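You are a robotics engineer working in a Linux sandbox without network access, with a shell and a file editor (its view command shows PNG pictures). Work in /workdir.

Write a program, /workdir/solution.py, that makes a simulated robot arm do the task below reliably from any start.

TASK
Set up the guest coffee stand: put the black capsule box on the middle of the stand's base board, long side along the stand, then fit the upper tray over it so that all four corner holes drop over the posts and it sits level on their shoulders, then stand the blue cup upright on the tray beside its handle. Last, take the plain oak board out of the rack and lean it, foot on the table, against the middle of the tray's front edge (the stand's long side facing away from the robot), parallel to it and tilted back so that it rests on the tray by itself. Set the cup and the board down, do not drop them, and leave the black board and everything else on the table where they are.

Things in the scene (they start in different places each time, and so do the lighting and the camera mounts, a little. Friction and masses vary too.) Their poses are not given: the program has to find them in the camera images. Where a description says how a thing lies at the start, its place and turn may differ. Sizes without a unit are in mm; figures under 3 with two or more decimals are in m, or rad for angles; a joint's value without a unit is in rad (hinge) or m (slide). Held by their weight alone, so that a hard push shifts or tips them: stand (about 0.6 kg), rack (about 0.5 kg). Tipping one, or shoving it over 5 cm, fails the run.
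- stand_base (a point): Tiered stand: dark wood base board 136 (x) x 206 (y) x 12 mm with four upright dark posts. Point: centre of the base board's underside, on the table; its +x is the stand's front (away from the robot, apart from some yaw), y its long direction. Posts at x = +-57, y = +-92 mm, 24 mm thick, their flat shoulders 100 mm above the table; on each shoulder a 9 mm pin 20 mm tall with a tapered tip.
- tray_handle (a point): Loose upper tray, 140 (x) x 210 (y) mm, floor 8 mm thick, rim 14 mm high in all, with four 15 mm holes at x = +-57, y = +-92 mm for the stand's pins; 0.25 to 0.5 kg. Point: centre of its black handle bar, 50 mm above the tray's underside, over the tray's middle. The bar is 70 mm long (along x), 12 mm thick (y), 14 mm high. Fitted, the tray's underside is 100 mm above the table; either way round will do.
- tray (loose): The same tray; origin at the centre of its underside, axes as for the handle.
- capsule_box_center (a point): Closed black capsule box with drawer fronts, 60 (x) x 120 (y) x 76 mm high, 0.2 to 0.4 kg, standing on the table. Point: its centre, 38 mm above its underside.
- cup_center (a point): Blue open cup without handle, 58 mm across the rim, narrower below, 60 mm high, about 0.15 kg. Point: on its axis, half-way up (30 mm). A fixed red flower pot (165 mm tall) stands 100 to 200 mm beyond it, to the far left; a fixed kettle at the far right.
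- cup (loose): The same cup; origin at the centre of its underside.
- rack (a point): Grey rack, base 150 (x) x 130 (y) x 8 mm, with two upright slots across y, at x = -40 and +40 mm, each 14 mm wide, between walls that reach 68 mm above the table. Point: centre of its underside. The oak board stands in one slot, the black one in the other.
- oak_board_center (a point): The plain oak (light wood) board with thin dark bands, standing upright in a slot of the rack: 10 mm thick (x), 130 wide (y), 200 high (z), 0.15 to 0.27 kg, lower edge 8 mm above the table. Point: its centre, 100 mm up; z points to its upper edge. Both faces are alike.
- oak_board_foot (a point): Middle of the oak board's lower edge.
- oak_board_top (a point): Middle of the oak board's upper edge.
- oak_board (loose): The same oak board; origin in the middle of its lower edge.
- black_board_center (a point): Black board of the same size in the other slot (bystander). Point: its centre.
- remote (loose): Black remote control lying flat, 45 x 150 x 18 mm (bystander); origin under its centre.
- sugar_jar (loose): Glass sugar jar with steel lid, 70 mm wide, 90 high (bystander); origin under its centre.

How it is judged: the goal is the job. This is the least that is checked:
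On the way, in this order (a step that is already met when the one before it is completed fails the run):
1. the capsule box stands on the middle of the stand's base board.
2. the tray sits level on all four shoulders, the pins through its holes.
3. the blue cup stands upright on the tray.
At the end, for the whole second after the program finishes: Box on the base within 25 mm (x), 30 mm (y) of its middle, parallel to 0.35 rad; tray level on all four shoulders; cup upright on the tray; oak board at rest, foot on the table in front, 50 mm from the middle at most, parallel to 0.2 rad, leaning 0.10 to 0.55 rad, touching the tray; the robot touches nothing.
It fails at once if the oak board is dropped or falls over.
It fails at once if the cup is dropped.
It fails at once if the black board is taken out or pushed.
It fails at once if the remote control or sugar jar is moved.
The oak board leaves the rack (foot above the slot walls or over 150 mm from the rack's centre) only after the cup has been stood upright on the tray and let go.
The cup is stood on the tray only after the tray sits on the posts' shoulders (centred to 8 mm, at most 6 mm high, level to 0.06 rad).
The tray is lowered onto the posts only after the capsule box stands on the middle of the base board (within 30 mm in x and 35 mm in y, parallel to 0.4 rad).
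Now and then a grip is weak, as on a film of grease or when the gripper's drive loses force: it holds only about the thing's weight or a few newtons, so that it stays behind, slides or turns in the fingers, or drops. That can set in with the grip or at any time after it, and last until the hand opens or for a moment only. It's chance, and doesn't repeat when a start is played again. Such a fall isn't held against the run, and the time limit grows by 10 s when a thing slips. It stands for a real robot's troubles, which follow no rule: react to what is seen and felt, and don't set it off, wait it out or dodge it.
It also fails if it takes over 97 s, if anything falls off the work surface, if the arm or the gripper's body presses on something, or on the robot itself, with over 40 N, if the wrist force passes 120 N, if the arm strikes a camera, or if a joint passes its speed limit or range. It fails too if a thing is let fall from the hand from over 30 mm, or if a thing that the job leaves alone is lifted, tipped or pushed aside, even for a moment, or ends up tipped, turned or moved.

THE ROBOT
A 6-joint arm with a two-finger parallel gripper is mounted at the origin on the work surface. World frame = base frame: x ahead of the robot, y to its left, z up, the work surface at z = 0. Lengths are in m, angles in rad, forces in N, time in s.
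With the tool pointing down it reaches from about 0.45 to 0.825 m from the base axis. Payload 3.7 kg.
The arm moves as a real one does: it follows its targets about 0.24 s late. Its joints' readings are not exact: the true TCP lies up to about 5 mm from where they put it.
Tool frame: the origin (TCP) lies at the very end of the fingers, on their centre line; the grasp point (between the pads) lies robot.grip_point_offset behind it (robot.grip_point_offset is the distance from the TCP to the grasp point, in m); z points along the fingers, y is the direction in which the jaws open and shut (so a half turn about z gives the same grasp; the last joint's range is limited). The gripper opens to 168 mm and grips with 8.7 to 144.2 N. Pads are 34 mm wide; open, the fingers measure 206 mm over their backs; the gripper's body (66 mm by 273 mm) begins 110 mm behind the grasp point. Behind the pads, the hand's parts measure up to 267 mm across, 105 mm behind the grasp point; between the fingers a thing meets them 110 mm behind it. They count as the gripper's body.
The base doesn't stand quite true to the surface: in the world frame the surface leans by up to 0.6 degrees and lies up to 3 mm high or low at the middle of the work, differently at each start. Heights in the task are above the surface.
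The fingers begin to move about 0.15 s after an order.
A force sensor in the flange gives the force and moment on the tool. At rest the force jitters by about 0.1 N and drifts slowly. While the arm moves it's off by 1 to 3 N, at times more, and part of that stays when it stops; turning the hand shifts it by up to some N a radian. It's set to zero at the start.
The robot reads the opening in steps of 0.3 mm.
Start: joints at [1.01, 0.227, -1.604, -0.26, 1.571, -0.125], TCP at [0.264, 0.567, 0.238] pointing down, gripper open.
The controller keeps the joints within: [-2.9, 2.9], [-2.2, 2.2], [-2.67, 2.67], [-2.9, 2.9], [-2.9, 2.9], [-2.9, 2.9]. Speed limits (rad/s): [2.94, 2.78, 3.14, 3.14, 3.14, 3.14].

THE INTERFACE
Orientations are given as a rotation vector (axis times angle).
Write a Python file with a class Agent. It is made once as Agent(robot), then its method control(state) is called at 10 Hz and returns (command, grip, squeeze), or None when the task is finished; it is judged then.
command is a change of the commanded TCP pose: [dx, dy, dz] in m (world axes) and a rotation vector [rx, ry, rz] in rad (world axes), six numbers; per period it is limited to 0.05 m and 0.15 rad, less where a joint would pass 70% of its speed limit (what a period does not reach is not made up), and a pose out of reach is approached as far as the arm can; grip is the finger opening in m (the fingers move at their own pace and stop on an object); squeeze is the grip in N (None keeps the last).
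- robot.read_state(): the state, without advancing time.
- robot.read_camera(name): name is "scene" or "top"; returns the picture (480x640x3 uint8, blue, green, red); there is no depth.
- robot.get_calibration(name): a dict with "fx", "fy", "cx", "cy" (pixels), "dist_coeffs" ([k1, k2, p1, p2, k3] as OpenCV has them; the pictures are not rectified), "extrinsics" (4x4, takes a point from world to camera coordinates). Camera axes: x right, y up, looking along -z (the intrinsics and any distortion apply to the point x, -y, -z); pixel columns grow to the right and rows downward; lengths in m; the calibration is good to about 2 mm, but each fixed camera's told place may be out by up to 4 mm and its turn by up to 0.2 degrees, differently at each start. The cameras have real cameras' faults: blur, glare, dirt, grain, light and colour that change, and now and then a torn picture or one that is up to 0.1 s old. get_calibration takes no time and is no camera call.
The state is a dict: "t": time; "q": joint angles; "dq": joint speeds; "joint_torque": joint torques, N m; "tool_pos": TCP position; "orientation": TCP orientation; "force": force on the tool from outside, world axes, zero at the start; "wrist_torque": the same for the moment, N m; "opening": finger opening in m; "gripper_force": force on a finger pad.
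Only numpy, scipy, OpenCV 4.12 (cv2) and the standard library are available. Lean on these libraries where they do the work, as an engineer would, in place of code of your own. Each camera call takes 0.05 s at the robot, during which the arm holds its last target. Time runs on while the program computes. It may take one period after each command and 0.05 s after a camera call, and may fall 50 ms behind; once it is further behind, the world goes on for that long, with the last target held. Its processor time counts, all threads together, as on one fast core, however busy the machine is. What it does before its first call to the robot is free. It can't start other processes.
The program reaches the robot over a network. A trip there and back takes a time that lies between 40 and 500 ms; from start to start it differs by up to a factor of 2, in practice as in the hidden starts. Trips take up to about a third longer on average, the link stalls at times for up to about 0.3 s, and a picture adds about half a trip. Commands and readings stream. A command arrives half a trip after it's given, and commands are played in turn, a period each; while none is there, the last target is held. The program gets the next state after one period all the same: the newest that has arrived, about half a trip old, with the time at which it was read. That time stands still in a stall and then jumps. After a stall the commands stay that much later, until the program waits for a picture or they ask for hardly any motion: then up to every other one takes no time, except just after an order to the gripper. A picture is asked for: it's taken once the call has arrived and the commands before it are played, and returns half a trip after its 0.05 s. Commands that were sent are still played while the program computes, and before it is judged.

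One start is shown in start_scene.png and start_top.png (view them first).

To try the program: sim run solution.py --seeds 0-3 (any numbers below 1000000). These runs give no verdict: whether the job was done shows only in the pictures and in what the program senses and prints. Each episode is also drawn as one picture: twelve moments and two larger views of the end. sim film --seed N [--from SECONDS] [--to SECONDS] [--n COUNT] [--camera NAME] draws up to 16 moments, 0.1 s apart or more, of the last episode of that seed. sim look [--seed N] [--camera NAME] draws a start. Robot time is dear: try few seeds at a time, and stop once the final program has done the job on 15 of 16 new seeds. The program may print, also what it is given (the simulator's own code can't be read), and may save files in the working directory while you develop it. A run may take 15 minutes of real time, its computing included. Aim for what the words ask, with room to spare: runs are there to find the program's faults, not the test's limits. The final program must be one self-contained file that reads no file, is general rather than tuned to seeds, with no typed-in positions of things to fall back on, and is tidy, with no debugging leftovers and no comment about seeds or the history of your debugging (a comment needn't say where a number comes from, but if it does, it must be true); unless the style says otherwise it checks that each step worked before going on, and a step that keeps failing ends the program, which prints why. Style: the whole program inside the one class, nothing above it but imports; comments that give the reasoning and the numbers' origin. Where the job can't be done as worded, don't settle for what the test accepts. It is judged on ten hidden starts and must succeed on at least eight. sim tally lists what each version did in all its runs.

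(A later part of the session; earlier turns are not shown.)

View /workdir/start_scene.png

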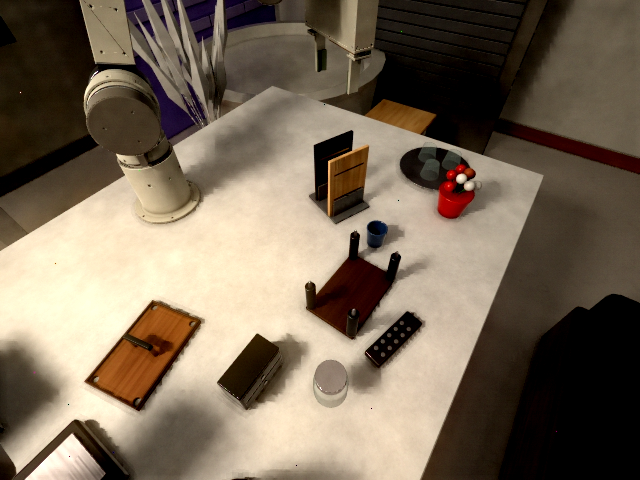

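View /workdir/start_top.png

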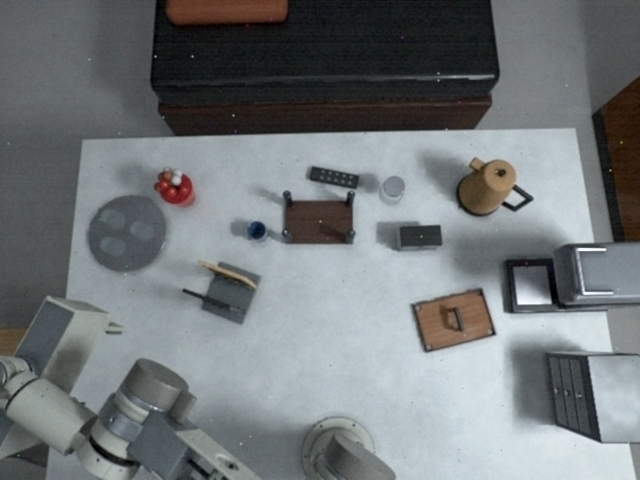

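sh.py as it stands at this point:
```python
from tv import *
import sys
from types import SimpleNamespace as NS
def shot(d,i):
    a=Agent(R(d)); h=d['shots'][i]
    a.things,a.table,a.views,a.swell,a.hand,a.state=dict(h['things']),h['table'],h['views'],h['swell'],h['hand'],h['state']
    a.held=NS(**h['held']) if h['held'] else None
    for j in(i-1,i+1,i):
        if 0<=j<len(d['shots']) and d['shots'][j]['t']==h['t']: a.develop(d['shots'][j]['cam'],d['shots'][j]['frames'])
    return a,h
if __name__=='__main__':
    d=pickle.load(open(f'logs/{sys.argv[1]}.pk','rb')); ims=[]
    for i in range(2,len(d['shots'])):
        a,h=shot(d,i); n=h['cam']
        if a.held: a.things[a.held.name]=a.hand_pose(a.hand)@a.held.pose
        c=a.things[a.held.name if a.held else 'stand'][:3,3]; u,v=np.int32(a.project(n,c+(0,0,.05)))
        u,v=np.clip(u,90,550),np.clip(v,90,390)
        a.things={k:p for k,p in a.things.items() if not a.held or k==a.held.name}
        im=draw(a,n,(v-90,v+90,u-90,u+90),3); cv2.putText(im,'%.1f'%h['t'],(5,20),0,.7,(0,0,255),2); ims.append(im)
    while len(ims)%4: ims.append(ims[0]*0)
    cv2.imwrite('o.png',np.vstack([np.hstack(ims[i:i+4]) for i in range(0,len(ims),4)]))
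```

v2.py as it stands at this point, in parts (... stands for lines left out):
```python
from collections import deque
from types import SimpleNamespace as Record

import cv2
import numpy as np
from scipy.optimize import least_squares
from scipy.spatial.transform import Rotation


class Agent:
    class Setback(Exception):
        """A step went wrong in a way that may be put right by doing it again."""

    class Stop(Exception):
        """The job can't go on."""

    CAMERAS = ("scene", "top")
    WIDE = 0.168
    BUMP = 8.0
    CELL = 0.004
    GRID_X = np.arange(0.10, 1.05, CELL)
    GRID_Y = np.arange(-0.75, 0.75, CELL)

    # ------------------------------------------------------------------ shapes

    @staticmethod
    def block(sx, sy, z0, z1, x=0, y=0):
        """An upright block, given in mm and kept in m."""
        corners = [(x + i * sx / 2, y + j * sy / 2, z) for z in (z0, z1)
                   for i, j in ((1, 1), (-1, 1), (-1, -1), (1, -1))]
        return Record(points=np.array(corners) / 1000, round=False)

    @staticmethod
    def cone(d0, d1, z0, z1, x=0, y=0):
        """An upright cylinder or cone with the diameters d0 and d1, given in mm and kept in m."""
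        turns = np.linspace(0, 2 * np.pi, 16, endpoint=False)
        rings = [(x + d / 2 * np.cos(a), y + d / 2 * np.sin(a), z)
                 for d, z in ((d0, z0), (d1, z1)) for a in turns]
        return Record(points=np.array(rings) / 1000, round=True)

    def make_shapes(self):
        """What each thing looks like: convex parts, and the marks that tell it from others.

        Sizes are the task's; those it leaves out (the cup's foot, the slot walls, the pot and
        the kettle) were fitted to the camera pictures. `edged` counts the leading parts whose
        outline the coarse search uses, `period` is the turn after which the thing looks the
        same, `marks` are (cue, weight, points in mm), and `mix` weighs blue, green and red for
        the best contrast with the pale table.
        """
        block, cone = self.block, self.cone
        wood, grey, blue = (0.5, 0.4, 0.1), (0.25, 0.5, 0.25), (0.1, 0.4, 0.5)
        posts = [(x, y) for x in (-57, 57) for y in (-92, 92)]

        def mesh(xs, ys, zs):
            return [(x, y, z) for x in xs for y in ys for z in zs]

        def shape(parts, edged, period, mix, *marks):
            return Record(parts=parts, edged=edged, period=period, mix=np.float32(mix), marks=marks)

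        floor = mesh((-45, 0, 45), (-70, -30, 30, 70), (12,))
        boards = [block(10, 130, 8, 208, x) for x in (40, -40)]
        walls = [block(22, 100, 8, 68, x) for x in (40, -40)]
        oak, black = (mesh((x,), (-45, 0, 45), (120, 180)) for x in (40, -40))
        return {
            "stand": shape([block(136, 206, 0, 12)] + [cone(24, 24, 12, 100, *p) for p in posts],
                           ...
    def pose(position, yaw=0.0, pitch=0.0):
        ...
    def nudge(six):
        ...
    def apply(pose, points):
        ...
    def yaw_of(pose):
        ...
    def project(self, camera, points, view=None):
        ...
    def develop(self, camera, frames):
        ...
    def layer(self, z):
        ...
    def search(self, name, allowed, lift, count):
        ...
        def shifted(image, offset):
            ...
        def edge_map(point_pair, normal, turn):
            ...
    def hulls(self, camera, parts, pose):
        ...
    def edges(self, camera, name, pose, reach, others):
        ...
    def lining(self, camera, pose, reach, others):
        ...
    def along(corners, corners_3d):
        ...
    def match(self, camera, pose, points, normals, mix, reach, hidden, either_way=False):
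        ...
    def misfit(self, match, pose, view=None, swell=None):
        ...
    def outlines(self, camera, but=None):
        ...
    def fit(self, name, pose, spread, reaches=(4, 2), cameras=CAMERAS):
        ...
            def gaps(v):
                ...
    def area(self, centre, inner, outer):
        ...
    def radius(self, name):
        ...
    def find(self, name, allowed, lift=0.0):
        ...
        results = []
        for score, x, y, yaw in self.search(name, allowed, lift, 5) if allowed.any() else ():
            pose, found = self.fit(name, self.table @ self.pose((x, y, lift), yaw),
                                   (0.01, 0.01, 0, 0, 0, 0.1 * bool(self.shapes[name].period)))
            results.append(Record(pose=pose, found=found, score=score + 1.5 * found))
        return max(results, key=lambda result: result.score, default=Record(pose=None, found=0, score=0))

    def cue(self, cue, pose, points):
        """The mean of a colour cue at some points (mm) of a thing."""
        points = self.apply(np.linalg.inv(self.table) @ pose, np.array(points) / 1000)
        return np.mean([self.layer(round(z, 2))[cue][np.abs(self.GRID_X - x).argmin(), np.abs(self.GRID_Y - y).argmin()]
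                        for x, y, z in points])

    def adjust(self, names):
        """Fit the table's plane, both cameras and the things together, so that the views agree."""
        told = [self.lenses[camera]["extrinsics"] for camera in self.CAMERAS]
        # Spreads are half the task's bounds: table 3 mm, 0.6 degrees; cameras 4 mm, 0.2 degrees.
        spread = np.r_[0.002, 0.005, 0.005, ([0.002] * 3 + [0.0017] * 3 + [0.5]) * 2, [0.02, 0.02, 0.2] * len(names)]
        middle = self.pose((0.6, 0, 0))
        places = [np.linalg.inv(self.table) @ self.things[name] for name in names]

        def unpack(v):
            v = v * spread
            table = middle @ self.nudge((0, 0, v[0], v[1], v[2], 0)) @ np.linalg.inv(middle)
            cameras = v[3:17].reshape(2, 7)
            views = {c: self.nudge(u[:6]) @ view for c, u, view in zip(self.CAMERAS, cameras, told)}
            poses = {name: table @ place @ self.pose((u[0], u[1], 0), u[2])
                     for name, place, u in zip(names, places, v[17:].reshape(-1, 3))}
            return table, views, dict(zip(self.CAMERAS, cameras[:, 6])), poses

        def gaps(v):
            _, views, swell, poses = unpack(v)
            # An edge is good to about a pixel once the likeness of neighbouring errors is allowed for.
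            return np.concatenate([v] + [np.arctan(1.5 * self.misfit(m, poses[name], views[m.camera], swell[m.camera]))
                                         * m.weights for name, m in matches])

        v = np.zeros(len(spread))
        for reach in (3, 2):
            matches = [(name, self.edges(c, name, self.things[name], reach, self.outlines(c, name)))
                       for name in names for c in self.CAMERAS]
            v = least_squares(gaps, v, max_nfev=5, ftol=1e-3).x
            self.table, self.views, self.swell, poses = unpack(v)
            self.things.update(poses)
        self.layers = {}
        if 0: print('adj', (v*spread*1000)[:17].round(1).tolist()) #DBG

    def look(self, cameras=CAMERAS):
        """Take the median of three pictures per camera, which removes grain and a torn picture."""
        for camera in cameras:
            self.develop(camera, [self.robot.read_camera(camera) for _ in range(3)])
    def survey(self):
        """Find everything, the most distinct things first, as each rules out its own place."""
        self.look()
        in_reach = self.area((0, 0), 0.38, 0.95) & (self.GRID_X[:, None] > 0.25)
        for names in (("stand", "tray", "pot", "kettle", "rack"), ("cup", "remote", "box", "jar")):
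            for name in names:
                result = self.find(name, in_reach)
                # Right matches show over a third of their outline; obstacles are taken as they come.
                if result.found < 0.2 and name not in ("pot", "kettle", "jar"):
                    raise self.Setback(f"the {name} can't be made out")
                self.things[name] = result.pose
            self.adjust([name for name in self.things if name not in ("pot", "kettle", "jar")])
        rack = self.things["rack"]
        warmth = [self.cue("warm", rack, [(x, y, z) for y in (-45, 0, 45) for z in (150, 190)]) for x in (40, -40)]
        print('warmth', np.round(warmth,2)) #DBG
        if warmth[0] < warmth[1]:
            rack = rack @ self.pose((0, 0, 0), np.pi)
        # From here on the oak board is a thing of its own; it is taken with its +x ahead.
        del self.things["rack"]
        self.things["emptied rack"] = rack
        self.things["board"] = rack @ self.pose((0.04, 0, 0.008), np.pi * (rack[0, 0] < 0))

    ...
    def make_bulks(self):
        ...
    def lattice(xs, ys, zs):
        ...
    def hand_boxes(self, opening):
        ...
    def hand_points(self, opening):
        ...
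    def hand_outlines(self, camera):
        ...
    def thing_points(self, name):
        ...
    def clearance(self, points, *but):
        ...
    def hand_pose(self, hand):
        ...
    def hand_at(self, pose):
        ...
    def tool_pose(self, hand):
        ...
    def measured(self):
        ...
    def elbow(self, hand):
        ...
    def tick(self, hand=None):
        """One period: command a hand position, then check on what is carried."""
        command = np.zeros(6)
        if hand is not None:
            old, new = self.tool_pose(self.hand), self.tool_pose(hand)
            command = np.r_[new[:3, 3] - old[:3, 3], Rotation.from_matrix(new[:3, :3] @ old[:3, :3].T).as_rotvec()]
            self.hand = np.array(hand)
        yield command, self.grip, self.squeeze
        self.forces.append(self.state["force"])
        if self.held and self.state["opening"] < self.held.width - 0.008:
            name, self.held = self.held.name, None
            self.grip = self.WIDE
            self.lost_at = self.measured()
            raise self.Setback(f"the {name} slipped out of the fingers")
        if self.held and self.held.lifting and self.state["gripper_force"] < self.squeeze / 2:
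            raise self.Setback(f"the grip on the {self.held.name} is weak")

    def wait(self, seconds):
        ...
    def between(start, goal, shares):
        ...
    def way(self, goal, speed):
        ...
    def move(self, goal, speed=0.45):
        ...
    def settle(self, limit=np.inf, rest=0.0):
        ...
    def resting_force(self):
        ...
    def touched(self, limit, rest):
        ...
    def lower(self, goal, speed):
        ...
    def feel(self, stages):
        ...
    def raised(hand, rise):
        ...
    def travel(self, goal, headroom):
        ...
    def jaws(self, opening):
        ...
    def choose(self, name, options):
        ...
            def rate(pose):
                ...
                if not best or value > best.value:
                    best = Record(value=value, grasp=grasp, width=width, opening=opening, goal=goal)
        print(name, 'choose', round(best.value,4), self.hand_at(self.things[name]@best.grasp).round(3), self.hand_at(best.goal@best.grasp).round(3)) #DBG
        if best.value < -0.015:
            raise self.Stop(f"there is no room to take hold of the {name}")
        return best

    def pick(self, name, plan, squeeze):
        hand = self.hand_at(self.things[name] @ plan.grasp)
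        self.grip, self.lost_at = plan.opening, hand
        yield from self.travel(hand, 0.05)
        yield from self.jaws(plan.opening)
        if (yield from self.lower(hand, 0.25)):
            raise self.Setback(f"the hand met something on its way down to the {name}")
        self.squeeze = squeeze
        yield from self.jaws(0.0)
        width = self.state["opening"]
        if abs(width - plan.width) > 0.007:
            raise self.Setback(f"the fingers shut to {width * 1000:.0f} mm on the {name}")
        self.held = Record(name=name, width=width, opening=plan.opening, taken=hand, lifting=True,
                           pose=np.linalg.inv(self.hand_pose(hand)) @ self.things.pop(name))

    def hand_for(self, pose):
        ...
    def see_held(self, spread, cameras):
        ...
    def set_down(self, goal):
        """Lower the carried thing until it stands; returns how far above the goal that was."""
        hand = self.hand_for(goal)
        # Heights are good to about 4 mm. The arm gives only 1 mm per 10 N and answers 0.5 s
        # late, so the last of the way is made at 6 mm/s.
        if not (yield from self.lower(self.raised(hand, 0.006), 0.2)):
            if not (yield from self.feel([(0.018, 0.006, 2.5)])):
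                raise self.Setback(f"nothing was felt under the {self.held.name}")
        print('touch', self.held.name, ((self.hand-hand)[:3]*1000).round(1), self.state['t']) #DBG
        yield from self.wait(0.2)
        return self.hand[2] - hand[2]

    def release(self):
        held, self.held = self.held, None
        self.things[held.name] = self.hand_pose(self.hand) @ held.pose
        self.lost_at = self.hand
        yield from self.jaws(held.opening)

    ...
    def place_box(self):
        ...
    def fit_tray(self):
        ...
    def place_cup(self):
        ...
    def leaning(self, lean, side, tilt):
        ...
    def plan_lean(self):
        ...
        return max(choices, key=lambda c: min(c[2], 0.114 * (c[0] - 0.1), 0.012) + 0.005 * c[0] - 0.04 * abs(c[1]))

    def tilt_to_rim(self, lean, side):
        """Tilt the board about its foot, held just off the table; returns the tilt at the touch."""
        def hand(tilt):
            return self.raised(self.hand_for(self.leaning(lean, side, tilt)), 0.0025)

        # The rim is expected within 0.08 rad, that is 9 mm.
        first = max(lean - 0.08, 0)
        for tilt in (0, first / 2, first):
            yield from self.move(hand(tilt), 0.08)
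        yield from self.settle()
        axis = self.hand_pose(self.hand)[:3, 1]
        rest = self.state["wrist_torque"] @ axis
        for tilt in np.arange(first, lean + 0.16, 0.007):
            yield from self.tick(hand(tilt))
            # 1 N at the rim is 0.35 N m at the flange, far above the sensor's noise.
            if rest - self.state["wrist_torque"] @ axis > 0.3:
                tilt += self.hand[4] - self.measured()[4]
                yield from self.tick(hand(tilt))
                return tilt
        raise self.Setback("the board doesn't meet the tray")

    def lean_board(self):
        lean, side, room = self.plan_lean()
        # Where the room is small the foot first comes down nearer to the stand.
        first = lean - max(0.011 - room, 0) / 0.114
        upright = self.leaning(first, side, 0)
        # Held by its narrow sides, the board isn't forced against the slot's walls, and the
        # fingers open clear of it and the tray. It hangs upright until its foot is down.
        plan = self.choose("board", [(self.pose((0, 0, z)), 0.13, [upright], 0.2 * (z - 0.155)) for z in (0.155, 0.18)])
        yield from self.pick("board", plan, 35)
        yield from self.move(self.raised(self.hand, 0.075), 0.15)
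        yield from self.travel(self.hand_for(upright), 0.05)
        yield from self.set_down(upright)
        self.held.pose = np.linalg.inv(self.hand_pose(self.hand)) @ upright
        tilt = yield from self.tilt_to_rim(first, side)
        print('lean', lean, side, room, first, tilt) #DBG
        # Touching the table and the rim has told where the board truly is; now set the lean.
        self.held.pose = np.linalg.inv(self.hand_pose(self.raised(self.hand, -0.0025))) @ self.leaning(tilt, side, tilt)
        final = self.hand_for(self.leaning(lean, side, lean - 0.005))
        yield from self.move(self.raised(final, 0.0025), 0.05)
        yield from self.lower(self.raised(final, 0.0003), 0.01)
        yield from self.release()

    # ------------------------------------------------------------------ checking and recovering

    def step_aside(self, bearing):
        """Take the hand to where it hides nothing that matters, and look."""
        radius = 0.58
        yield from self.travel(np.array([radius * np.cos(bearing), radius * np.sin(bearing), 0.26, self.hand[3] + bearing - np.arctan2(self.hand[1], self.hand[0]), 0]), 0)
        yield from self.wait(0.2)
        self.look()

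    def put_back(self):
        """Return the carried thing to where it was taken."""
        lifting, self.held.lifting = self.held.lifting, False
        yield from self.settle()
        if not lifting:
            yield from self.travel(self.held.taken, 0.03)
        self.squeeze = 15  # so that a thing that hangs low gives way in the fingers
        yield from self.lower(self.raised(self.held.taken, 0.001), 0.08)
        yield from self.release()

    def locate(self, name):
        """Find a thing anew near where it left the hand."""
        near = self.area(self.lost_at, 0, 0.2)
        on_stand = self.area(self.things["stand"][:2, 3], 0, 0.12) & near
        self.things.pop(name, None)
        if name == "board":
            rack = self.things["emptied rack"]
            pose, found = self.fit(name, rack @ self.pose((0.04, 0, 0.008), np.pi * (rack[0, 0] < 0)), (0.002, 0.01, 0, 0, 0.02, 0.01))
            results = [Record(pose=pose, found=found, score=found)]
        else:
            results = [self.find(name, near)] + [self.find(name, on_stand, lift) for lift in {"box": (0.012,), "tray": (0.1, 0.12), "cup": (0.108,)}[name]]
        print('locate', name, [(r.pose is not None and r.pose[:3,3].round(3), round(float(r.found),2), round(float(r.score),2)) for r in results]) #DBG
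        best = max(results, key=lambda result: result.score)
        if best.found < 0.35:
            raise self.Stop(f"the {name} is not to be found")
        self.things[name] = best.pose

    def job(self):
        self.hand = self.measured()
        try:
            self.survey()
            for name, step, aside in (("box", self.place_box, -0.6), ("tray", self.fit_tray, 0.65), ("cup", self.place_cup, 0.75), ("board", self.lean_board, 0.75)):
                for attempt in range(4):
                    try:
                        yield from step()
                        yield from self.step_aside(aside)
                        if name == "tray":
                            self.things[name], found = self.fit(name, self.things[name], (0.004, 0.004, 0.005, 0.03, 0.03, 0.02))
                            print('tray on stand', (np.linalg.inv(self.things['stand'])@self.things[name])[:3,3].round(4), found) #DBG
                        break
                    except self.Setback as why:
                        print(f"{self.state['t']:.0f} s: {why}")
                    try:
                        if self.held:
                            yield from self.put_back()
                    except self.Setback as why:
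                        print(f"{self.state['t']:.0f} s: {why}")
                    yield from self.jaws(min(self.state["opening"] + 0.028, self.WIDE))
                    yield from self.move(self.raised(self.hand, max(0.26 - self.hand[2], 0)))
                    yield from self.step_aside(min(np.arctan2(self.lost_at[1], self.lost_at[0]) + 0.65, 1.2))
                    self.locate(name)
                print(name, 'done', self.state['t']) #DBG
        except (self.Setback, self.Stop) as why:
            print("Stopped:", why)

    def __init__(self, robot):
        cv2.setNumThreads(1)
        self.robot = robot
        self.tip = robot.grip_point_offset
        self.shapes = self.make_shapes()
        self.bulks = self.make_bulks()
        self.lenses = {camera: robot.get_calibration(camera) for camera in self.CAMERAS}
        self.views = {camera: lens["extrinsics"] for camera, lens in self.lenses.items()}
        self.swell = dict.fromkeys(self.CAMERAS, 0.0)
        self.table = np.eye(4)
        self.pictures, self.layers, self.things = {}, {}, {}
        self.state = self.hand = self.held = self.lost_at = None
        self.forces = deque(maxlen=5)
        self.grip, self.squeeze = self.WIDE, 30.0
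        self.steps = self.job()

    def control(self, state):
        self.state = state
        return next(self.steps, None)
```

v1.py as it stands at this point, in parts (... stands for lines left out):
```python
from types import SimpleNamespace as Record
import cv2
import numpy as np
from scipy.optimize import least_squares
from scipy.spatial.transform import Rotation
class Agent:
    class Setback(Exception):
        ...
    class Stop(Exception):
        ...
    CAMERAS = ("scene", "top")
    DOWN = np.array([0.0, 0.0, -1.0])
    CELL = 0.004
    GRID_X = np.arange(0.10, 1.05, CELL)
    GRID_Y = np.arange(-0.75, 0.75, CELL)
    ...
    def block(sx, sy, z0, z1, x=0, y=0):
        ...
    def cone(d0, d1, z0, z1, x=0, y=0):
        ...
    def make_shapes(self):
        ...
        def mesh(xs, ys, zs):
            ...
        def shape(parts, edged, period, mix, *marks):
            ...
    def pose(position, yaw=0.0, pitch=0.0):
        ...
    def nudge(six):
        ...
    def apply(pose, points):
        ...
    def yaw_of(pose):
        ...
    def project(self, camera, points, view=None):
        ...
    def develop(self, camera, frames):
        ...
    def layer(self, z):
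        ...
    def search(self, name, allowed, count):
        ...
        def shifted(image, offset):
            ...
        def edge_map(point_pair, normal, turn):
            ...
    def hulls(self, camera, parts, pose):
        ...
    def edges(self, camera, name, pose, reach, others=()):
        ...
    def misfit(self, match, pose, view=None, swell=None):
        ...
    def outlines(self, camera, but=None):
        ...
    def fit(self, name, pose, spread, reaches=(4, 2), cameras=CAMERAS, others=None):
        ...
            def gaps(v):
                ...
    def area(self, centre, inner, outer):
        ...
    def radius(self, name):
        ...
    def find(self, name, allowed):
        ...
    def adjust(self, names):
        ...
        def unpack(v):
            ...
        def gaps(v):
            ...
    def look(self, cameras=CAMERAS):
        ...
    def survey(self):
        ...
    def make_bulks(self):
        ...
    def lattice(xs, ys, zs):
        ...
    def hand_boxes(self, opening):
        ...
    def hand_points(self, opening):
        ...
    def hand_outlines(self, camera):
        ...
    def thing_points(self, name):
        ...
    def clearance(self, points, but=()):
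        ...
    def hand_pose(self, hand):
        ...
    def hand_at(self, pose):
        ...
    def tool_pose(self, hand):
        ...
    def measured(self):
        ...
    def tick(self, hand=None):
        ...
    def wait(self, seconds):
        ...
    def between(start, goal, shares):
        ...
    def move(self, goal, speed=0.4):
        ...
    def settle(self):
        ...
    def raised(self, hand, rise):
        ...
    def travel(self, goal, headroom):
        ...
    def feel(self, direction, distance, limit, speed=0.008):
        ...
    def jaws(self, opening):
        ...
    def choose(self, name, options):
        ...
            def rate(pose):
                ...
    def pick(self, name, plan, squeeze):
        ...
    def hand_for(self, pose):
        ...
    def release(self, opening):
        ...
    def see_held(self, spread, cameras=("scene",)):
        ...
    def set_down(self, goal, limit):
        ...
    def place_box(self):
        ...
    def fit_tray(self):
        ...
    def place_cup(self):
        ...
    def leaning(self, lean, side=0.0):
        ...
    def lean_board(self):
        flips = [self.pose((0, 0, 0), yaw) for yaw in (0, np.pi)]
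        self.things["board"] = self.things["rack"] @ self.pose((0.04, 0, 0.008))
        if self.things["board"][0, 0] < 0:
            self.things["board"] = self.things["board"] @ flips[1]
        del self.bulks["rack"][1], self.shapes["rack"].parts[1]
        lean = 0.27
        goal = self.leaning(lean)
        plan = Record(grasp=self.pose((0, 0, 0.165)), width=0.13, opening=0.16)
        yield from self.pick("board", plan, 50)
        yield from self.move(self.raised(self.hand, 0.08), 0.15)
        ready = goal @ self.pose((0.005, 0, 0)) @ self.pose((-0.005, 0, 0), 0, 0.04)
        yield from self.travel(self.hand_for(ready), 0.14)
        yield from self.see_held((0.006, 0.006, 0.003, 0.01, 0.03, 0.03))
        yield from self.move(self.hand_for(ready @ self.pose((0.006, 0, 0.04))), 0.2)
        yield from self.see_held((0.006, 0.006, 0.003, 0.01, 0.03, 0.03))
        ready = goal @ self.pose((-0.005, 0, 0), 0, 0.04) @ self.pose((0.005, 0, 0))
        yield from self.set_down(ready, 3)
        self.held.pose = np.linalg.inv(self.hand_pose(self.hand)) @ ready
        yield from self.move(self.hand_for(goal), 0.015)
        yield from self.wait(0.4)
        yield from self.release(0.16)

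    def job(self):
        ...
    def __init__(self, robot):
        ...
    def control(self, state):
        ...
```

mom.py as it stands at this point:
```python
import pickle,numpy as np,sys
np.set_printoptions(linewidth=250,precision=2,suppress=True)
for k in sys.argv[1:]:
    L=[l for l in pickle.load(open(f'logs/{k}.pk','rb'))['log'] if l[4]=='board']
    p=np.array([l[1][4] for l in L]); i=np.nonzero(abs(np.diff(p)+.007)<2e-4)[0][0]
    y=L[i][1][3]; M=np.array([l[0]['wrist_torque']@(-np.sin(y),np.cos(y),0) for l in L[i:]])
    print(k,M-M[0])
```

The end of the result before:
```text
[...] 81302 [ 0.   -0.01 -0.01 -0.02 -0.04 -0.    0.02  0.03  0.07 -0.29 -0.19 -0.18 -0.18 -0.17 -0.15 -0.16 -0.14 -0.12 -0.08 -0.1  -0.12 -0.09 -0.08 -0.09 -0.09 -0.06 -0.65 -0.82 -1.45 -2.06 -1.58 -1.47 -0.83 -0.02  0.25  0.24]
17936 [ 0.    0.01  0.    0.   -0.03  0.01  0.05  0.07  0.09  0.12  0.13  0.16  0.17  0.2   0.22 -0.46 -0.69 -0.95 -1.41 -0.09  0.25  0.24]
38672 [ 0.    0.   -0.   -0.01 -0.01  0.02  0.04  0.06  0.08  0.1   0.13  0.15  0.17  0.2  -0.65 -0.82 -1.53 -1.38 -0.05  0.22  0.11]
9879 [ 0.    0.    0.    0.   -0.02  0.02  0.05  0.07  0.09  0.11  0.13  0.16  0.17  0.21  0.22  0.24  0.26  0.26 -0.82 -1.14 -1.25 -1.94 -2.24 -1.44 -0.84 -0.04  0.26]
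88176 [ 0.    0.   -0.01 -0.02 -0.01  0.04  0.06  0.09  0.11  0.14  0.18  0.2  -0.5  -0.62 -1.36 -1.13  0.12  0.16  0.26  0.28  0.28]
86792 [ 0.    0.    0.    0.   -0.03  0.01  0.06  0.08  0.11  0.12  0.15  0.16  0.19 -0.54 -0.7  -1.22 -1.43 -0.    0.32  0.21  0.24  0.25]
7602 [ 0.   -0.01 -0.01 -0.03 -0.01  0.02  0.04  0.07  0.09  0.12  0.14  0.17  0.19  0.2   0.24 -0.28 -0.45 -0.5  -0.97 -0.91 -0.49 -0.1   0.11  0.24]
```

```bash
cd /workdir; python3 - <<'E'
s=open('v2.py').read()
def rep(a,b,n=1):
    global s
    assert s.count(a)>=1,a
    s=s.replace(a,b)
def cut(a,b,new):
    global s
    i=s.index(a); j=s.index(b,i); s=s[:i]+new+s[j:]
cut('class Agent:','    @staticmethod\n    def block','''class Agent:
    """Sets up the coffee stand: box, tray, cup, oak board.

    Things are found by fitting their outlines to both cameras' pictures, and set down by touch.
    The job is written as generators that yield one command per control period. After each step
    the result is looked at; after a slip the thing is found anew and the step is done again.
    """

    class Setback(Exception):
        """A step went wrong in a way that may be put right by doing it again."""

    class Stop(Exception):
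        """The job can't go on."""

    CAMERAS = ("scene", "top")
    CELL = 0.004  # m; the search grid, a little coarser than a pixel (2 to 3 mm)
    GRID_X = np.arange(0.10, 1.05, CELL)
    GRID_Y = np.arange(-0.75, 0.75, CELL)
    WIDE = 0.168  # m; the gripper's full opening
    BUMP = 8.0  # N; well above the 3 N by which the force is off while the arm moves
    TRIES = 4

    def __init__(self, robot):
        cv2.setNumThreads(1)  # all threads' time counts, so more of them gain nothing
        self.robot = robot
        self.tip = robot.grip_point_offset
        self.shapes = self.make_shapes()
        self.bulks = self.make_bulks()
        self.lenses = {camera: robot.get_calibration(camera) for camera in self.CAMERAS}
        self.views = {camera: lens["extrinsics"] for camera, lens in self.lenses.items()}
        self.swell = dict.fromkeys(self.CAMERAS, 0.0)  # pixels by which blur widens an outline
        self.table = np.eye(4)
        self.pictures, self.layers = {}, {}
        self.things = {}  # the pose of everything that is known and not in the hand
        self.state = None
        self.hand = None  # the commanded hand position
        self.held = None
        self.last_hold = None  # the hand position at which a thing was last in the fingers
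        self.forces = deque(maxlen=5)
        self.grip = self.opening = self.WIDE
        self.squeeze = 30.0
        self.steps = self.job()

    def control(self, state):
        self.state = state
        return next(self.steps, None)

    # ------------------------------------------------------------------ shapes and poses

''')
s=s[:s.index('    # ------------------------------------------------------------------ checking')]
cut('    def cue(','    def adjust','''    def cue(self, cue, pose, points):
        """The mean of a colour cue at some points (mm) of a thing."""
        points = self.apply(np.linalg.inv(self.table) @ pose, np.array(points) / 1000)
        cells = np.round((points[:, :2] - (self.GRID_X[0], self.GRID_Y[0])) / self.CELL).astype(int)
        return np.mean([self.layer(round(z, 2))[cue][i, j] for (i, j), z in zip(cells, points[:, 2])])

    def scan(self, name, poses, reach_x, reach_y):
        """The best of some poses, each shifted about, for a thing that has no pale table behind it.

        The score, up to 2, adds the share of the outline with any change of colour across it
        to the share of the inside that has the thing's own tint in the top camera.
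        """
        low, high = {"box": (-0.2, 0.06), "cup": (-1, -0.06), "board": (0.05, 1)}[name]
        roots = {camera: np.sqrt(picture) for camera, picture in self.pictures.items()}
        xs, ys = (np.linspace(-r, r, 2 * round(r / 0.004) + 1) for r in (reach_x, reach_y))
        shifts = np.array([(x, y, 0) for x in xs for y in ys]) @ poses[0][:3, :3].T

        def sample(image, pixels):
            return cv2.remap(image, np.float32(pixels), None, cv2.INTER_LINEAR)

        best = Record(pose=None, score=0)
        for pose in poses:
            scores = 0
            for camera in self.CAMERAS:
                points, normals = self.along(*self.hulls(camera, self.shapes[name].parts, pose)[0])
                pixels = self.project(camera, self.apply(pose, points) + shifts[:, None])
                step = sample(roots[camera], pixels + normals) - sample(roots[camera], pixels - normals)
                scores += np.clip(np.linalg.norm(step, axis=2) / 0.2, 0, 1).mean(1) / 2
                if camera == "top":
                    inside = 0.7 * pixels + 0.3 * pixels.mean(1, keepdims=True)
                    b, g, r = cv2.split(sample(self.pictures[camera], inside))
                    tint = (r - b) / (r + b + 0.1)
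                    scores += ((tint > low) & (tint < high) & ((g < 0.75) | (name != "box"))).mean(1)
            if scores.max() > best.score:
                best = Record(pose=self.pose(shifts[scores.argmax()]) @ pose, score=scores.max())
        return best

''')
cut('        if self.held and self.state["opening"] <','    def wait','''        if not self.held:
            return
        name, pads = self.held.name, self.state["gripper_force"]
        if self.state["opening"] < self.held.width - 0.008:
            self.held, self.grip, self.last_hold = None, self.opening, self.measured()
            raise self.Setback(f"the {name} slipped out of the fingers")
        if pads < self.held.squeeze / 2:
            self.squeeze = 2.5 * self.held.squeeze
            # Still over its old place, it is best put back. Further on, its goal is as near.
            if self.held.lifting:
                raise self.Setback(f"the grip on the {name} is weak")
        elif pads > 2 * self.held.squeeze:
            self.squeeze = self.held.squeeze

''')
rep("self.grip, self.lost_at = plan.opening, hand","self.grip = self.opening = plan.opening\n        self.last_hold = hand")
rep("opening=plan.opening, taken=hand","squeeze=squeeze, taken=hand")
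rep("self.lost_at = self.hand\n        yield from self.jaws(held.opening)","self.last_hold = self.hand\n        yield from self.jaws(self.opening)")
rep('''"""Lower the carried thing until it stands; returns how far above the goal that was."""''','''"""Lower the carried thing until it is felt to stand. One that has slid touches early."""''')
rep("        return self.hand[2] - hand[2]\n","")
cut("        # The rim is expected","    def lean_board",'''        # The rim is expected within 0.08 rad, that is 9 mm.
        first = max(lean - 0.08, 0)
        for tilt in (0, first / 2, first):
            yield from self.move(hand(tilt), 0.08)
        yield from self.settle()
        axis = self.hand_pose(self.hand)[:3, 1]
        highest = -np.inf
        for tilt in np.arange(first, lean + 0.1, 0.007):
            yield from self.tick(hand(tilt))
            # The moment creeps up with the tilt, and drops by 0.3 N m or more at the rim.
            moment = self.state["wrist_torque"] @ axis
            highest = max(highest, moment)
            if moment < highest - 0.16:
                tilt += self.hand[4] - self.measured()[4]
                yield from self.tick(hand(tilt))
                break
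        return tilt

''')
rep("returns the tilt at the touch.","returns the tilt reached.")
rep('self.pick("board", plan, 35)','self.pick("board", plan, 50)')
rep('''        yield from self.move(self.raised(self.hand, 0.075), 0.15)
''','''        yield from self.move(self.raised(self.hand, 0.075), 0.15)  # gently out of the 60 mm slot
        self.held.lifting = False
''')
rep('''    def pick(self, name, plan, squeeze):
''','''    def pick(self, name, plan, squeeze):
        """Take hold of a thing, with a squeeze of about ten times its weight or more."""
''')
rep('''        self.things["board"] = rack @ self.pose((0.04, 0, 0.008), np.pi * (rack[0, 0] < 0))
''','''        self.things["board"] = self.in_slot()

    def in_slot(self):
        """The oak board's pose in its slot, taken with its +x ahead: both faces are alike."""
        rack = self.things["emptied rack"]
        return rack @ self.pose((0.04, 0, 0.008), np.pi * (rack[0, 0] < 0))
''')
rep("is a thing of its own; it is taken with its +x ahead.","is a thing of its own.")
rep("        self.look()\n        in_reach","        self.things = {}\n        self.look()\n        in_reach")
s+='''    # ------------------------------------------------------------------ checking and recovering

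    def look_from(self, bearing):
        """Take the hand aside, to mid reach and above the boards (208 mm), and look."""
        yield from self.travel(np.array([0.58 * np.cos(bearing), 0.58 * np.sin(bearing), 0.26, bearing, 0]), 0)
        yield from self.wait(0.2)
        self.look()

    def let_go(self):
        """After a setback, put back what is still held and free the fingers."""
        try:
            if self.held:
                lifting, self.held.lifting = self.held.lifting, False
                yield from self.settle()
                if not lifting:
                    yield from self.travel(self.held.taken, 0.03)
                yield from self.lower(self.raised(self.held.taken, 0.001), 0.08)
                yield from self.release()
        except self.Setback as why:
            self.report(why)
        if self.grip != self.opening:
            yield from self.jaws(self.opening)

    def confirm(self, name):
        """Look for a thing where it was just set down; returns its pose, or None."""
        pose = self.things[name]
        if name == "tray":
            pose, found = self.fit(name, pose, (0.004, 0.004, 0.005, 0.03, 0.03, 0.02))
            print('confirm tray', found) #DBG
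            return pose if found > 0.4 else None
        if name == "board":
            side = (np.linalg.inv(self.things["stand"]) @ pose)[1, 3]
            result = self.scan(name, [self.leaning(a, side, a) for a in np.arange(0.13, 0.46, 0.015)], 0, 0.008)
        else:
            result = self.scan(name, [pose], 0.008, 0.008)
        print('confirm', name, result.score) #DBG
        return result.pose if result.score > 1.1 else None

    def locate(self, name):
        """Search a thing on the table near where it left the hand, on the stand and in the rack."""
        stand = self.things["stand"]
        self.things.pop(name, None)
        if name == "board":
            results = [self.scan(name, [self.in_slot()], 0.004, 0.04),
                       self.scan(name, [self.leaning(a, 0, a) for a in np.arange(0.05, 0.7, 0.02)], 0, 0.06)]
        else:
            results = [self.find(name, self.area(self.last_hold, 0, 0.2))]
            if name == "tray":  # on the shoulders, or on top of the pins
                results += [self.find(name, self.area(stand[:2, 3], 0, 0.06), lift) for lift in (0.1, 0.12)]
            # A thing that stands as it should shows over half of its outline.
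            print('find', name, [(r.pose is not None and r.pose[:3,3].round(3), round(float(r.found),2), round(float(r.score),2)) for r in results]) #DBG
            best = max(results, key=lambda result: result.score)
            if best.found > 0.45 and best.score > 2.2:
                return best.pose
            lift, turns = {"box": (0.012, np.arange(-15, 16) * 0.1), "cup": (0.108, (0,)), "tray": (0, ())}[name]
            results = [self.scan(name, [stand @ self.pose((0, 0, lift), yaw) for yaw in sorted(turns, key=abs)],
                                 0.044, 0.072)] if len(turns) else []
        print('scan', name, [(r.pose[:3,3].round(3), round(float(r.score),2)) for r in results]) #DBG
        best = max(results, key=lambda result: result.score, default=None)
        if not best or best.score < 1.2:
            raise self.Stop(f"the {name} isn't seen standing anywhere; it may have fallen over")
        return best.pose

    def in_place(self, name):
        """Whether a thing is where it belongs, with room to spare against the task's limits."""
        pose = np.linalg.inv(self.things["stand"]) @ self.things[name]
        x, y, z = np.abs(pose[:3, 3])
        turn, tilt = abs(np.sin(self.yaw_of(pose))), np.arccos(min(pose[2, 2], 1))
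        print('in place', name, pose[:3,3].round(4), round(turn,3), round(tilt,3), self.state['t']) #DBG
        return {"box": x < 0.015 and y < 0.02 and turn < 0.2,
                "tray": max(x, y, abs(z - 0.1)) < 0.007 and tilt < 0.05,
                "cup": z > 0.1 and x < 0.04 and 0.03 < y < 0.075,
                "board": x < 0.15 and y < 0.042 and turn < 0.15 and 0.12 < tilt < 0.47}[name]

    def follow_stand(self):
        """Measure the bare stand again, in case it was nudged; 1.5 mm is within the noise."""
        pose, found = self.fit("stand", self.things["stand"], (0.01, 0.01, 0, 0, 0, 0.1), (6, 3, 2))
        print('stand moved', ((pose - self.things['stand'])[:2,3]*1000).round(1), found) #DBG
        if found > 0.5 and np.abs(self.apply(pose - self.things["stand"], [(0, 0.1, 0), (0, -0.1, 0)])).max() > 0.0015:
            self.things["stand"] = pose

    def accomplish(self, name, step, bearing):
        """Do a step until it is seen to have worked. `bearing` is where the hand goes next."""
        for _ in range(self.TRIES):
            try:
                yield from step()
                yield from self.look_from(bearing)
                pose = self.confirm(name)
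            except self.Setback as why:
                self.report(why)
                yield from self.let_go()
                # To the left of a thing, the arm hides it from neither camera.
                yield from self.look_from(min(np.arctan2(self.last_hold[1], self.last_hold[0]) + 0.65, 1.2))
                pose = None
            self.things[name] = self.locate(name) if pose is None else pose
            if self.things["tray"][2, 3] < 0.05:
                self.follow_stand()
            if self.in_place(name):
                return
        raise self.Stop(f"the {name} is not in place after {self.TRIES} tries")

    def report(self, text):
        print(f"{self.state['t']:.0f} s: {text}")

    def job(self):
        self.hand = self.measured()
        try:
            for _ in range(self.TRIES):
                try:
                    self.survey()
                    break
                except self.Setback as why:
                    self.report(why)
            else:
                raise self.Stop("the things can't all be found")
            yield from self.accomplish("box", self.place_box, -0.6)
            yield from self.accomplish("tray", self.fit_tray, 0.7)
            yield from self.accomplish("cup", self.place_cup, 0.75)
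            yield from self.accomplish("board", self.lean_board, 0.75)
            self.report("the stand is set up")
        except self.Stop as why:
            self.report(f"stopped: {why}")
'''
open('v3.py','w').write(s)
E
cat > ver2.py <<'E'
from sh import *
import io,contextlib
def quiet(f,*a):
    b=io.StringIO()
    with contextlib.redirect_stdout(b):
        try: r=f(*a)
        except Exception as e: r=None; print('EXC',e)
    return r,b.getvalue().replace('\n',' | ')
for k in sys.argv[1:]:
    d=pickle.load(open(f'logs/{k}.pk','rb')); S=d['shots']; print('==',k)
    idx=[i for i in range(2,len(S)) if S[i]['cam']=='top' and not S[i]['held']]
    prev=1
    for name,i in zip(('box','tray','cup','board'),(idx[0],idx[1],idx[-2],idx[-1])):
        a,h=shot(d,i); a.last_hold=a.things[name][:3,3]; b,_=shot(d,prev); b.things,b.table,b.views,b.swell=dict(a.things),a.table,a.views,a.swell; b.last_hold=a.last_hold
        p,o=quiet(a.confirm,name); _,o2=quiet(b.confirm,name); old=a.things[name]
        t=time.process_time(); q,o3=quiet(a.locate,name); t=time.process_time()-t
        _,o4=quiet(b.locate,name)
        print(name,o[8:24],'ABSENT',o2[8:24],'LOC err',None if q is None else ((q-old)[:3,3]*1000).round(),'%.1fs'%t,o3.replace('array',''),'\n        absent:',o4.replace('array','')); prev=i
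E
M=v3 python3 ver2.py 60449 81302 38672 9879 7602 2472
```

```text
== 60449
box box 1.4734485 |  ABSENT box 0.31948885 | LOC err [-5. -3. -1.] 0.4s find box [(([ 0.626, -0.105,  0.   ]), 0.28, 1.55)] | scan box [(([ 0.651, -0.022,  0.013]), 1.47)] |  
        absent: find box [(([0.766, 0.026, 0.001]), 0.2, 1.5)] | scan box [(([0.708, 0.042, 0.013]), 0.74)] | EXC the box isn't seen standing anywhere; it may have fallen over | 
tray tray 0.91599685  ABSENT tray 0.07501712  LOC err [-0.  1. -1.] 0.2s find tray [(([0.73 , 0.082, 0.001]), 0.22, 1.0), (([ 0.655, -0.019,  0.101]), 0.92, 2.93), (([ 0.659, -0.022,  0.121]), 0.21, 1.85)] |  
        absent: find tray [(([0.73 , 0.089, 0.001]), 0.27, 0.87), (([ 0.625, -0.018,  0.101]), 0.09, 1.02), (([ 0.64 , -0.043,  0.12 ]), 0.18, 1.0)] | scan tray [] | EXC the tray isn't seen standing anywhere; it may have fallen over | 
cup cup 1.6532391 |  ABSENT cup 0.26633775 | LOC err [-2.  3. -0.] 0.1s find cup [(([0.712, 0.049, 0.001]), 0.6, 1.99)] | scan cup [(([0.655, 0.037, 0.109]), 1.65)] |  
        absent: find cup [(([0.598, 0.061, 0.001]), 0.52, 1.25)] | scan cup [(([0.703, 0.006, 0.109]), 0.44)] | EXC the cup isn't seen standing anywhere; it may have fallen over | 
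board board 1.739653 | ABSENT board 0.8966823  LOC err [ 2. -4. -0.] 0.0s scan board [(([0.455, 0.271, 0.011]), 0.3), (([ 0.75 , -0.036,  0.001]), 1.74)] |  
        absent: scan board [(([0.45 , 0.279, 0.011]), 1.75), (([ 0.774, -0.047,  0.002]), 0.91)] | 
== 81302
box box 1.7423115 |  ABSENT box 0.35402268 | LOC err [-0.  0. -0.] 0.4s find box [(([ 0.516, -0.043,  0.001]), 0.32, 1.63)] | scan box [(([0.55 , 0.047, 0.013]), 1.74)] |  
        absent: find box [(([ 0.545, -0.04 ,  0.001]), 0.21, 1.42)] | scan box [(([ 0.575, -0.018,  0.013]), 0.89)] | EXC the box isn't seen standing anywhere; it may have fallen over | 
tray tray 0.98307127  ABSENT tray 0.2972628 | LOC err [ 1.  1. -1.] 0.2s find tray [(([0.681, 0.045, 0.001]), 0.32, 1.2), (([0.551, 0.048, 0.101]), 0.98, 3.19), (([0.547, 0.046, 0.121]), 0.33, 2.15)] |  
        absent: find tray [(([0.677, 0.071, 0.001]), 0.46, 1.32), (([0.545, 0.052, 0.101]), 0.3, 1.26), (([0.543, 0.052, 0.121]), 0.28, 1.14)] | scan tray [] | EXC the tray isn't seen standing anywhere; it may have fallen over | 
cup cup 1.6917803 |  ABSENT cup 0.37297875 | LOC err [2. 3. 0.] 0.1s find cup [(([ 0.589, -0.044,  0.001]), 0.53, 1.41)] | scan cup [(([0.557, 0.103, 0.109]), 1.69)] |  
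        absent: find cup [(([ 0.589, -0.044,  0.001]), 0.5, 1.38)] | scan cup [(([0.549, 0.08 , 0.109]), 0.49)] | EXC the cup isn't seen standing anywhere; it may have fallen over | 
board board 1.880777 | ABSENT board 0.9092776  LOC err [17. -3.  0.] 0.0s scan board [(([0.427, 0.297, 0.01 ]), 0.56), (([0.673, 0.025, 0.003]), 1.87)] |  
        absent: scan board [(([0.419, 0.32 , 0.01 ]), 1.79), (([ 0.645, -0.002,  0.002]), 0.91)] | 
== 38672
box box 1.5802841 |  ABSENT box 0.29379055 | LOC err [-0.  0.  1.] 0.4s find box [(([ 0.543, -0.037,  0.001]), 0.21, 1.67)] | scan box [(([0.514, 0.051, 0.013]), 1.59)] |  
        absent: find box [(([0.505, 0.144, 0.001]), 0.34, 1.42)] | scan box [(([0.542, 0.111, 0.012]), 0.82)] | EXC the box isn't seen standing anywhere; it may have fallen over | 
tray tray 0.99211353  ABSENT tray 0.24799953  LOC err [ 0.  1. -0.] 0.2s find tray [(([0.466, 0.167, 0.001]), 0.15, 1.06), (([0.515, 0.051, 0.101]), 0.99, 3.15), (([0.511, 0.049, 0.121]), 0.27, 1.96)] |  
        absent: find tray [(([ 0.543, -0.074,  0.001]), 0.17, 0.78), (([0.508, 0.04 , 0.101]), 0.3, 1.24), (([0.503, 0.066, 0.121]), 0.22, 0.88)] | scan tray [] | EXC the tray isn't seen standing anywhere; it may have fallen over | 
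cup cup 1.7304899 |  ABSENT cup 0.3155255 |  LOC err [-3.  3.  0.] 0.1s find cup [(([ 0.58 , -0.022,  0.001]), 0.63, 1.53)] | scan cup [(([0.499, 0.105, 0.109]), 1.74)] |  
        absent: find cup [(([ 0.655,  0.2  , -0.001]), 0.71, 2.91)] | 
board board 1.8322673  ABSENT board 0.8914717  LOC err [-3.  4. -0.] 0.0s scan board [(([0.497, 0.395, 0.008]), 0.35), (([0.617, 0.069, 0.001]), 1.83)] |  
        absent: scan board [(([0.493, 0.398, 0.008]), 1.39), (([0.622, 0.033, 0.001]), 0.91)] | 
== 9879
box box 1.3210893 |  ABSENT box 0.1682247 |  LOC err [-20. -69.   0.] 0.4s find box [(([ 0.52 ,  0.202, -0.002]), 0.23, 1.26)] | scan box [(([0.443, 0.06 , 0.01 ]), 1.47)] |  
        absent: find box [(([ 0.486,  0.214, -0.002]), 0.46, 1.74)] | scan box [(([0.459, 0.056, 0.01 ]), 1.07)] | EXC the box isn't seen standing anywhere; it may have fallen over | 
tray tray 0.88641685  ABSENT tray 0.27061936  LOC err [ 0. -1. -1.] 0.2s find tray [(([ 0.495,  0.253, -0.002]), 0.12, 0.8), (([0.464, 0.128, 0.098]), 0.89, 2.72), (([0.461, 0.128, 0.118]), 0.38, 1.98)] |  
        absent: find tray [(([ 0.592,  0.161, -0.002]), 0.13, 0.55), (([0.506, 0.083, 0.098]), 0.3, 0.96), (([0.46 , 0.128, 0.118]), 0.22, 0.84)] | scan tray [] | EXC the tray isn't seen standing anywhere; it may have fallen over | 
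cup cup 1.6605853 |  ABSENT cup 0.33013856 | LOC err [-5. -8.  1.] 0.1s find cup [(([ 0.403,  0.059, -0.002]), 0.64, 1.45)] | scan cup [(([0.466, 0.174, 0.106]), 1.65)] |  
        absent: find cup [(([ 0.678,  0.169, -0.002]), 0.57, 1.88)] | scan cup [(([0.519, 0.174, 0.106]), 0.4)] | EXC the cup isn't seen standing anywhere; it may have fallen over | 
board board 1.816251 | ABSENT board 0.7769498  LOC err [-1. -4. -0.] 0.0s scan board [(([0.43 , 0.359, 0.006]), 0.38), (([ 0.566,  0.101, -0.001]), 1.82)] |  
        absent: scan board [(([0.434, 0.343, 0.006]), 1.63), (([ 0.549,  0.121, -0.002]), 0.77)] | 
== 7602
box box 1.6441774 |  ABSENT box 0.27653494 | LOC err [ 0. -0.  1.] 0.4s find box [(([ 0.526, -0.091,  0.001]), 0.15, 1.32)] | scan box [(([ 0.508, -0.003,  0.013]), 1.65)] |  
        absent: find box [(([0.498, 0.087, 0.001]), 0.33, 1.55)] | scan box [(([ 0.514, -0.075,  0.013]), 0.89)] | EXC the box isn't seen standing anywhere; it may have fallen over | 
tray tray 0.943964 |  ABSENT tray 0.27232718  LOC err [ 2.  0. -1.] 0.2s find tray [(([0.452, 0.11 , 0.001]), 0.11, 0.94), (([ 0.51 , -0.002,  0.101]), 0.89, 2.89), (([ 0.51 , -0.002,  0.121]), 0.24, 1.87)] |  
        absent: find tray [(([0.46 , 0.124, 0.   ]), 0.15, 0.68), (([ 0.505, -0.009,  0.101]), 0.27, 1.11), (([ 0.547, -0.047,  0.121]), 0.22, 0.87)] | scan tray [] | EXC the tray isn't seen standing anywhere; it may have fallen over | 
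cup cup 1.7466782 |  ABSENT cup 0.30289692 | LOC err [-6. -6.  2.] 0.1s find cup [(([ 0.577, -0.073,  0.001]), 0.59, 1.53)] | scan cup [(([0.488, 0.043, 0.109]), 1.76)] |  
        absent: find cup [(([ 0.577, -0.074,  0.001]), 0.59, 1.51)] | scan cup [(([0.542, 0.036, 0.109]), 0.47)] | EXC the cup isn't seen standing anywhere; it may have fallen over | 
board board 1.8406807  ABSENT board 0.8309198  LOC err [-1.  8. -0.] 0.0s scan board [(([0.444, 0.313, 0.008]), 0.35), (([0.613, 0.025, 0.002]), 1.84)] |  
        absent: scan board [(([0.451, 0.304, 0.008]), 1.7), (([ 0.621, -0.002,  0.002]), 0.85)] | 
== 2472
box box 1.3350632 |  ABSENT box 0.21459708 | LOC err [12.  0. -0.] 0.4s find box [(([0.746, 0.037, 0.001]), 0.3, 1.67)] | scan box [(([ 0.663, -0.02 ,  0.012]), 1.43)] |  
        absent: find box [(([0.751, 0.038, 0.001]), 0.38, 1.89)] | scan box [(([0.694, 0.052, 0.012]), 0.99)] | EXC the box isn't seen standing anywhere; it may have fallen over | 
tray tray 0.873882 |  ABSENT tray 0.12029963  LOC err [-16.   0.  -1.] 0.2s find tray [(([0.707, 0.095, 0.   ]), 0.29, 1.09), (([ 0.635, -0.02 ,  0.1  ]), 0.5, 2.3), (([ 0.647, -0.018,  0.12 ]), 0.27, 1.89)] |  
        absent: find tray [(([0.706, 0.092, 0.   ]), 0.34, 0.97), (([ 0.668, -0.025,  0.1  ]), 0.18, 0.79), (([ 0.641, -0.012,  0.12 ]), 0.06, 0.7)] | scan tray [] | EXC the tray isn't seen standing anywhere; it may have fallen over | 
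cup cup 1.6499422 |  ABSENT cup 0.29430306 | LOC err [ 1. -1. -2.] 0.1s find cup [(([ 0.603, -0.105,  0.001]), 0.52, 1.35)] | scan cup [(([0.646, 0.032, 0.108]), 1.65)] |  
        absent: find cup [(([ 0.557,  0.187, -0.001]), 0.55, 2.61)] | 
board board 1.5719906  ABSENT board 0.88080746 LOC err [ 2.  4. -1.] 0.0s scan board [(([0.411, 0.315, 0.006]), 0.41), (([ 0.745, -0.015,  0.002]), 1.56)] |  
        absent: scan board [(([0.411, 0.315, 0.006]), 1.76), (([ 0.765, -0.031,  0.003]), 0.88)] |
```

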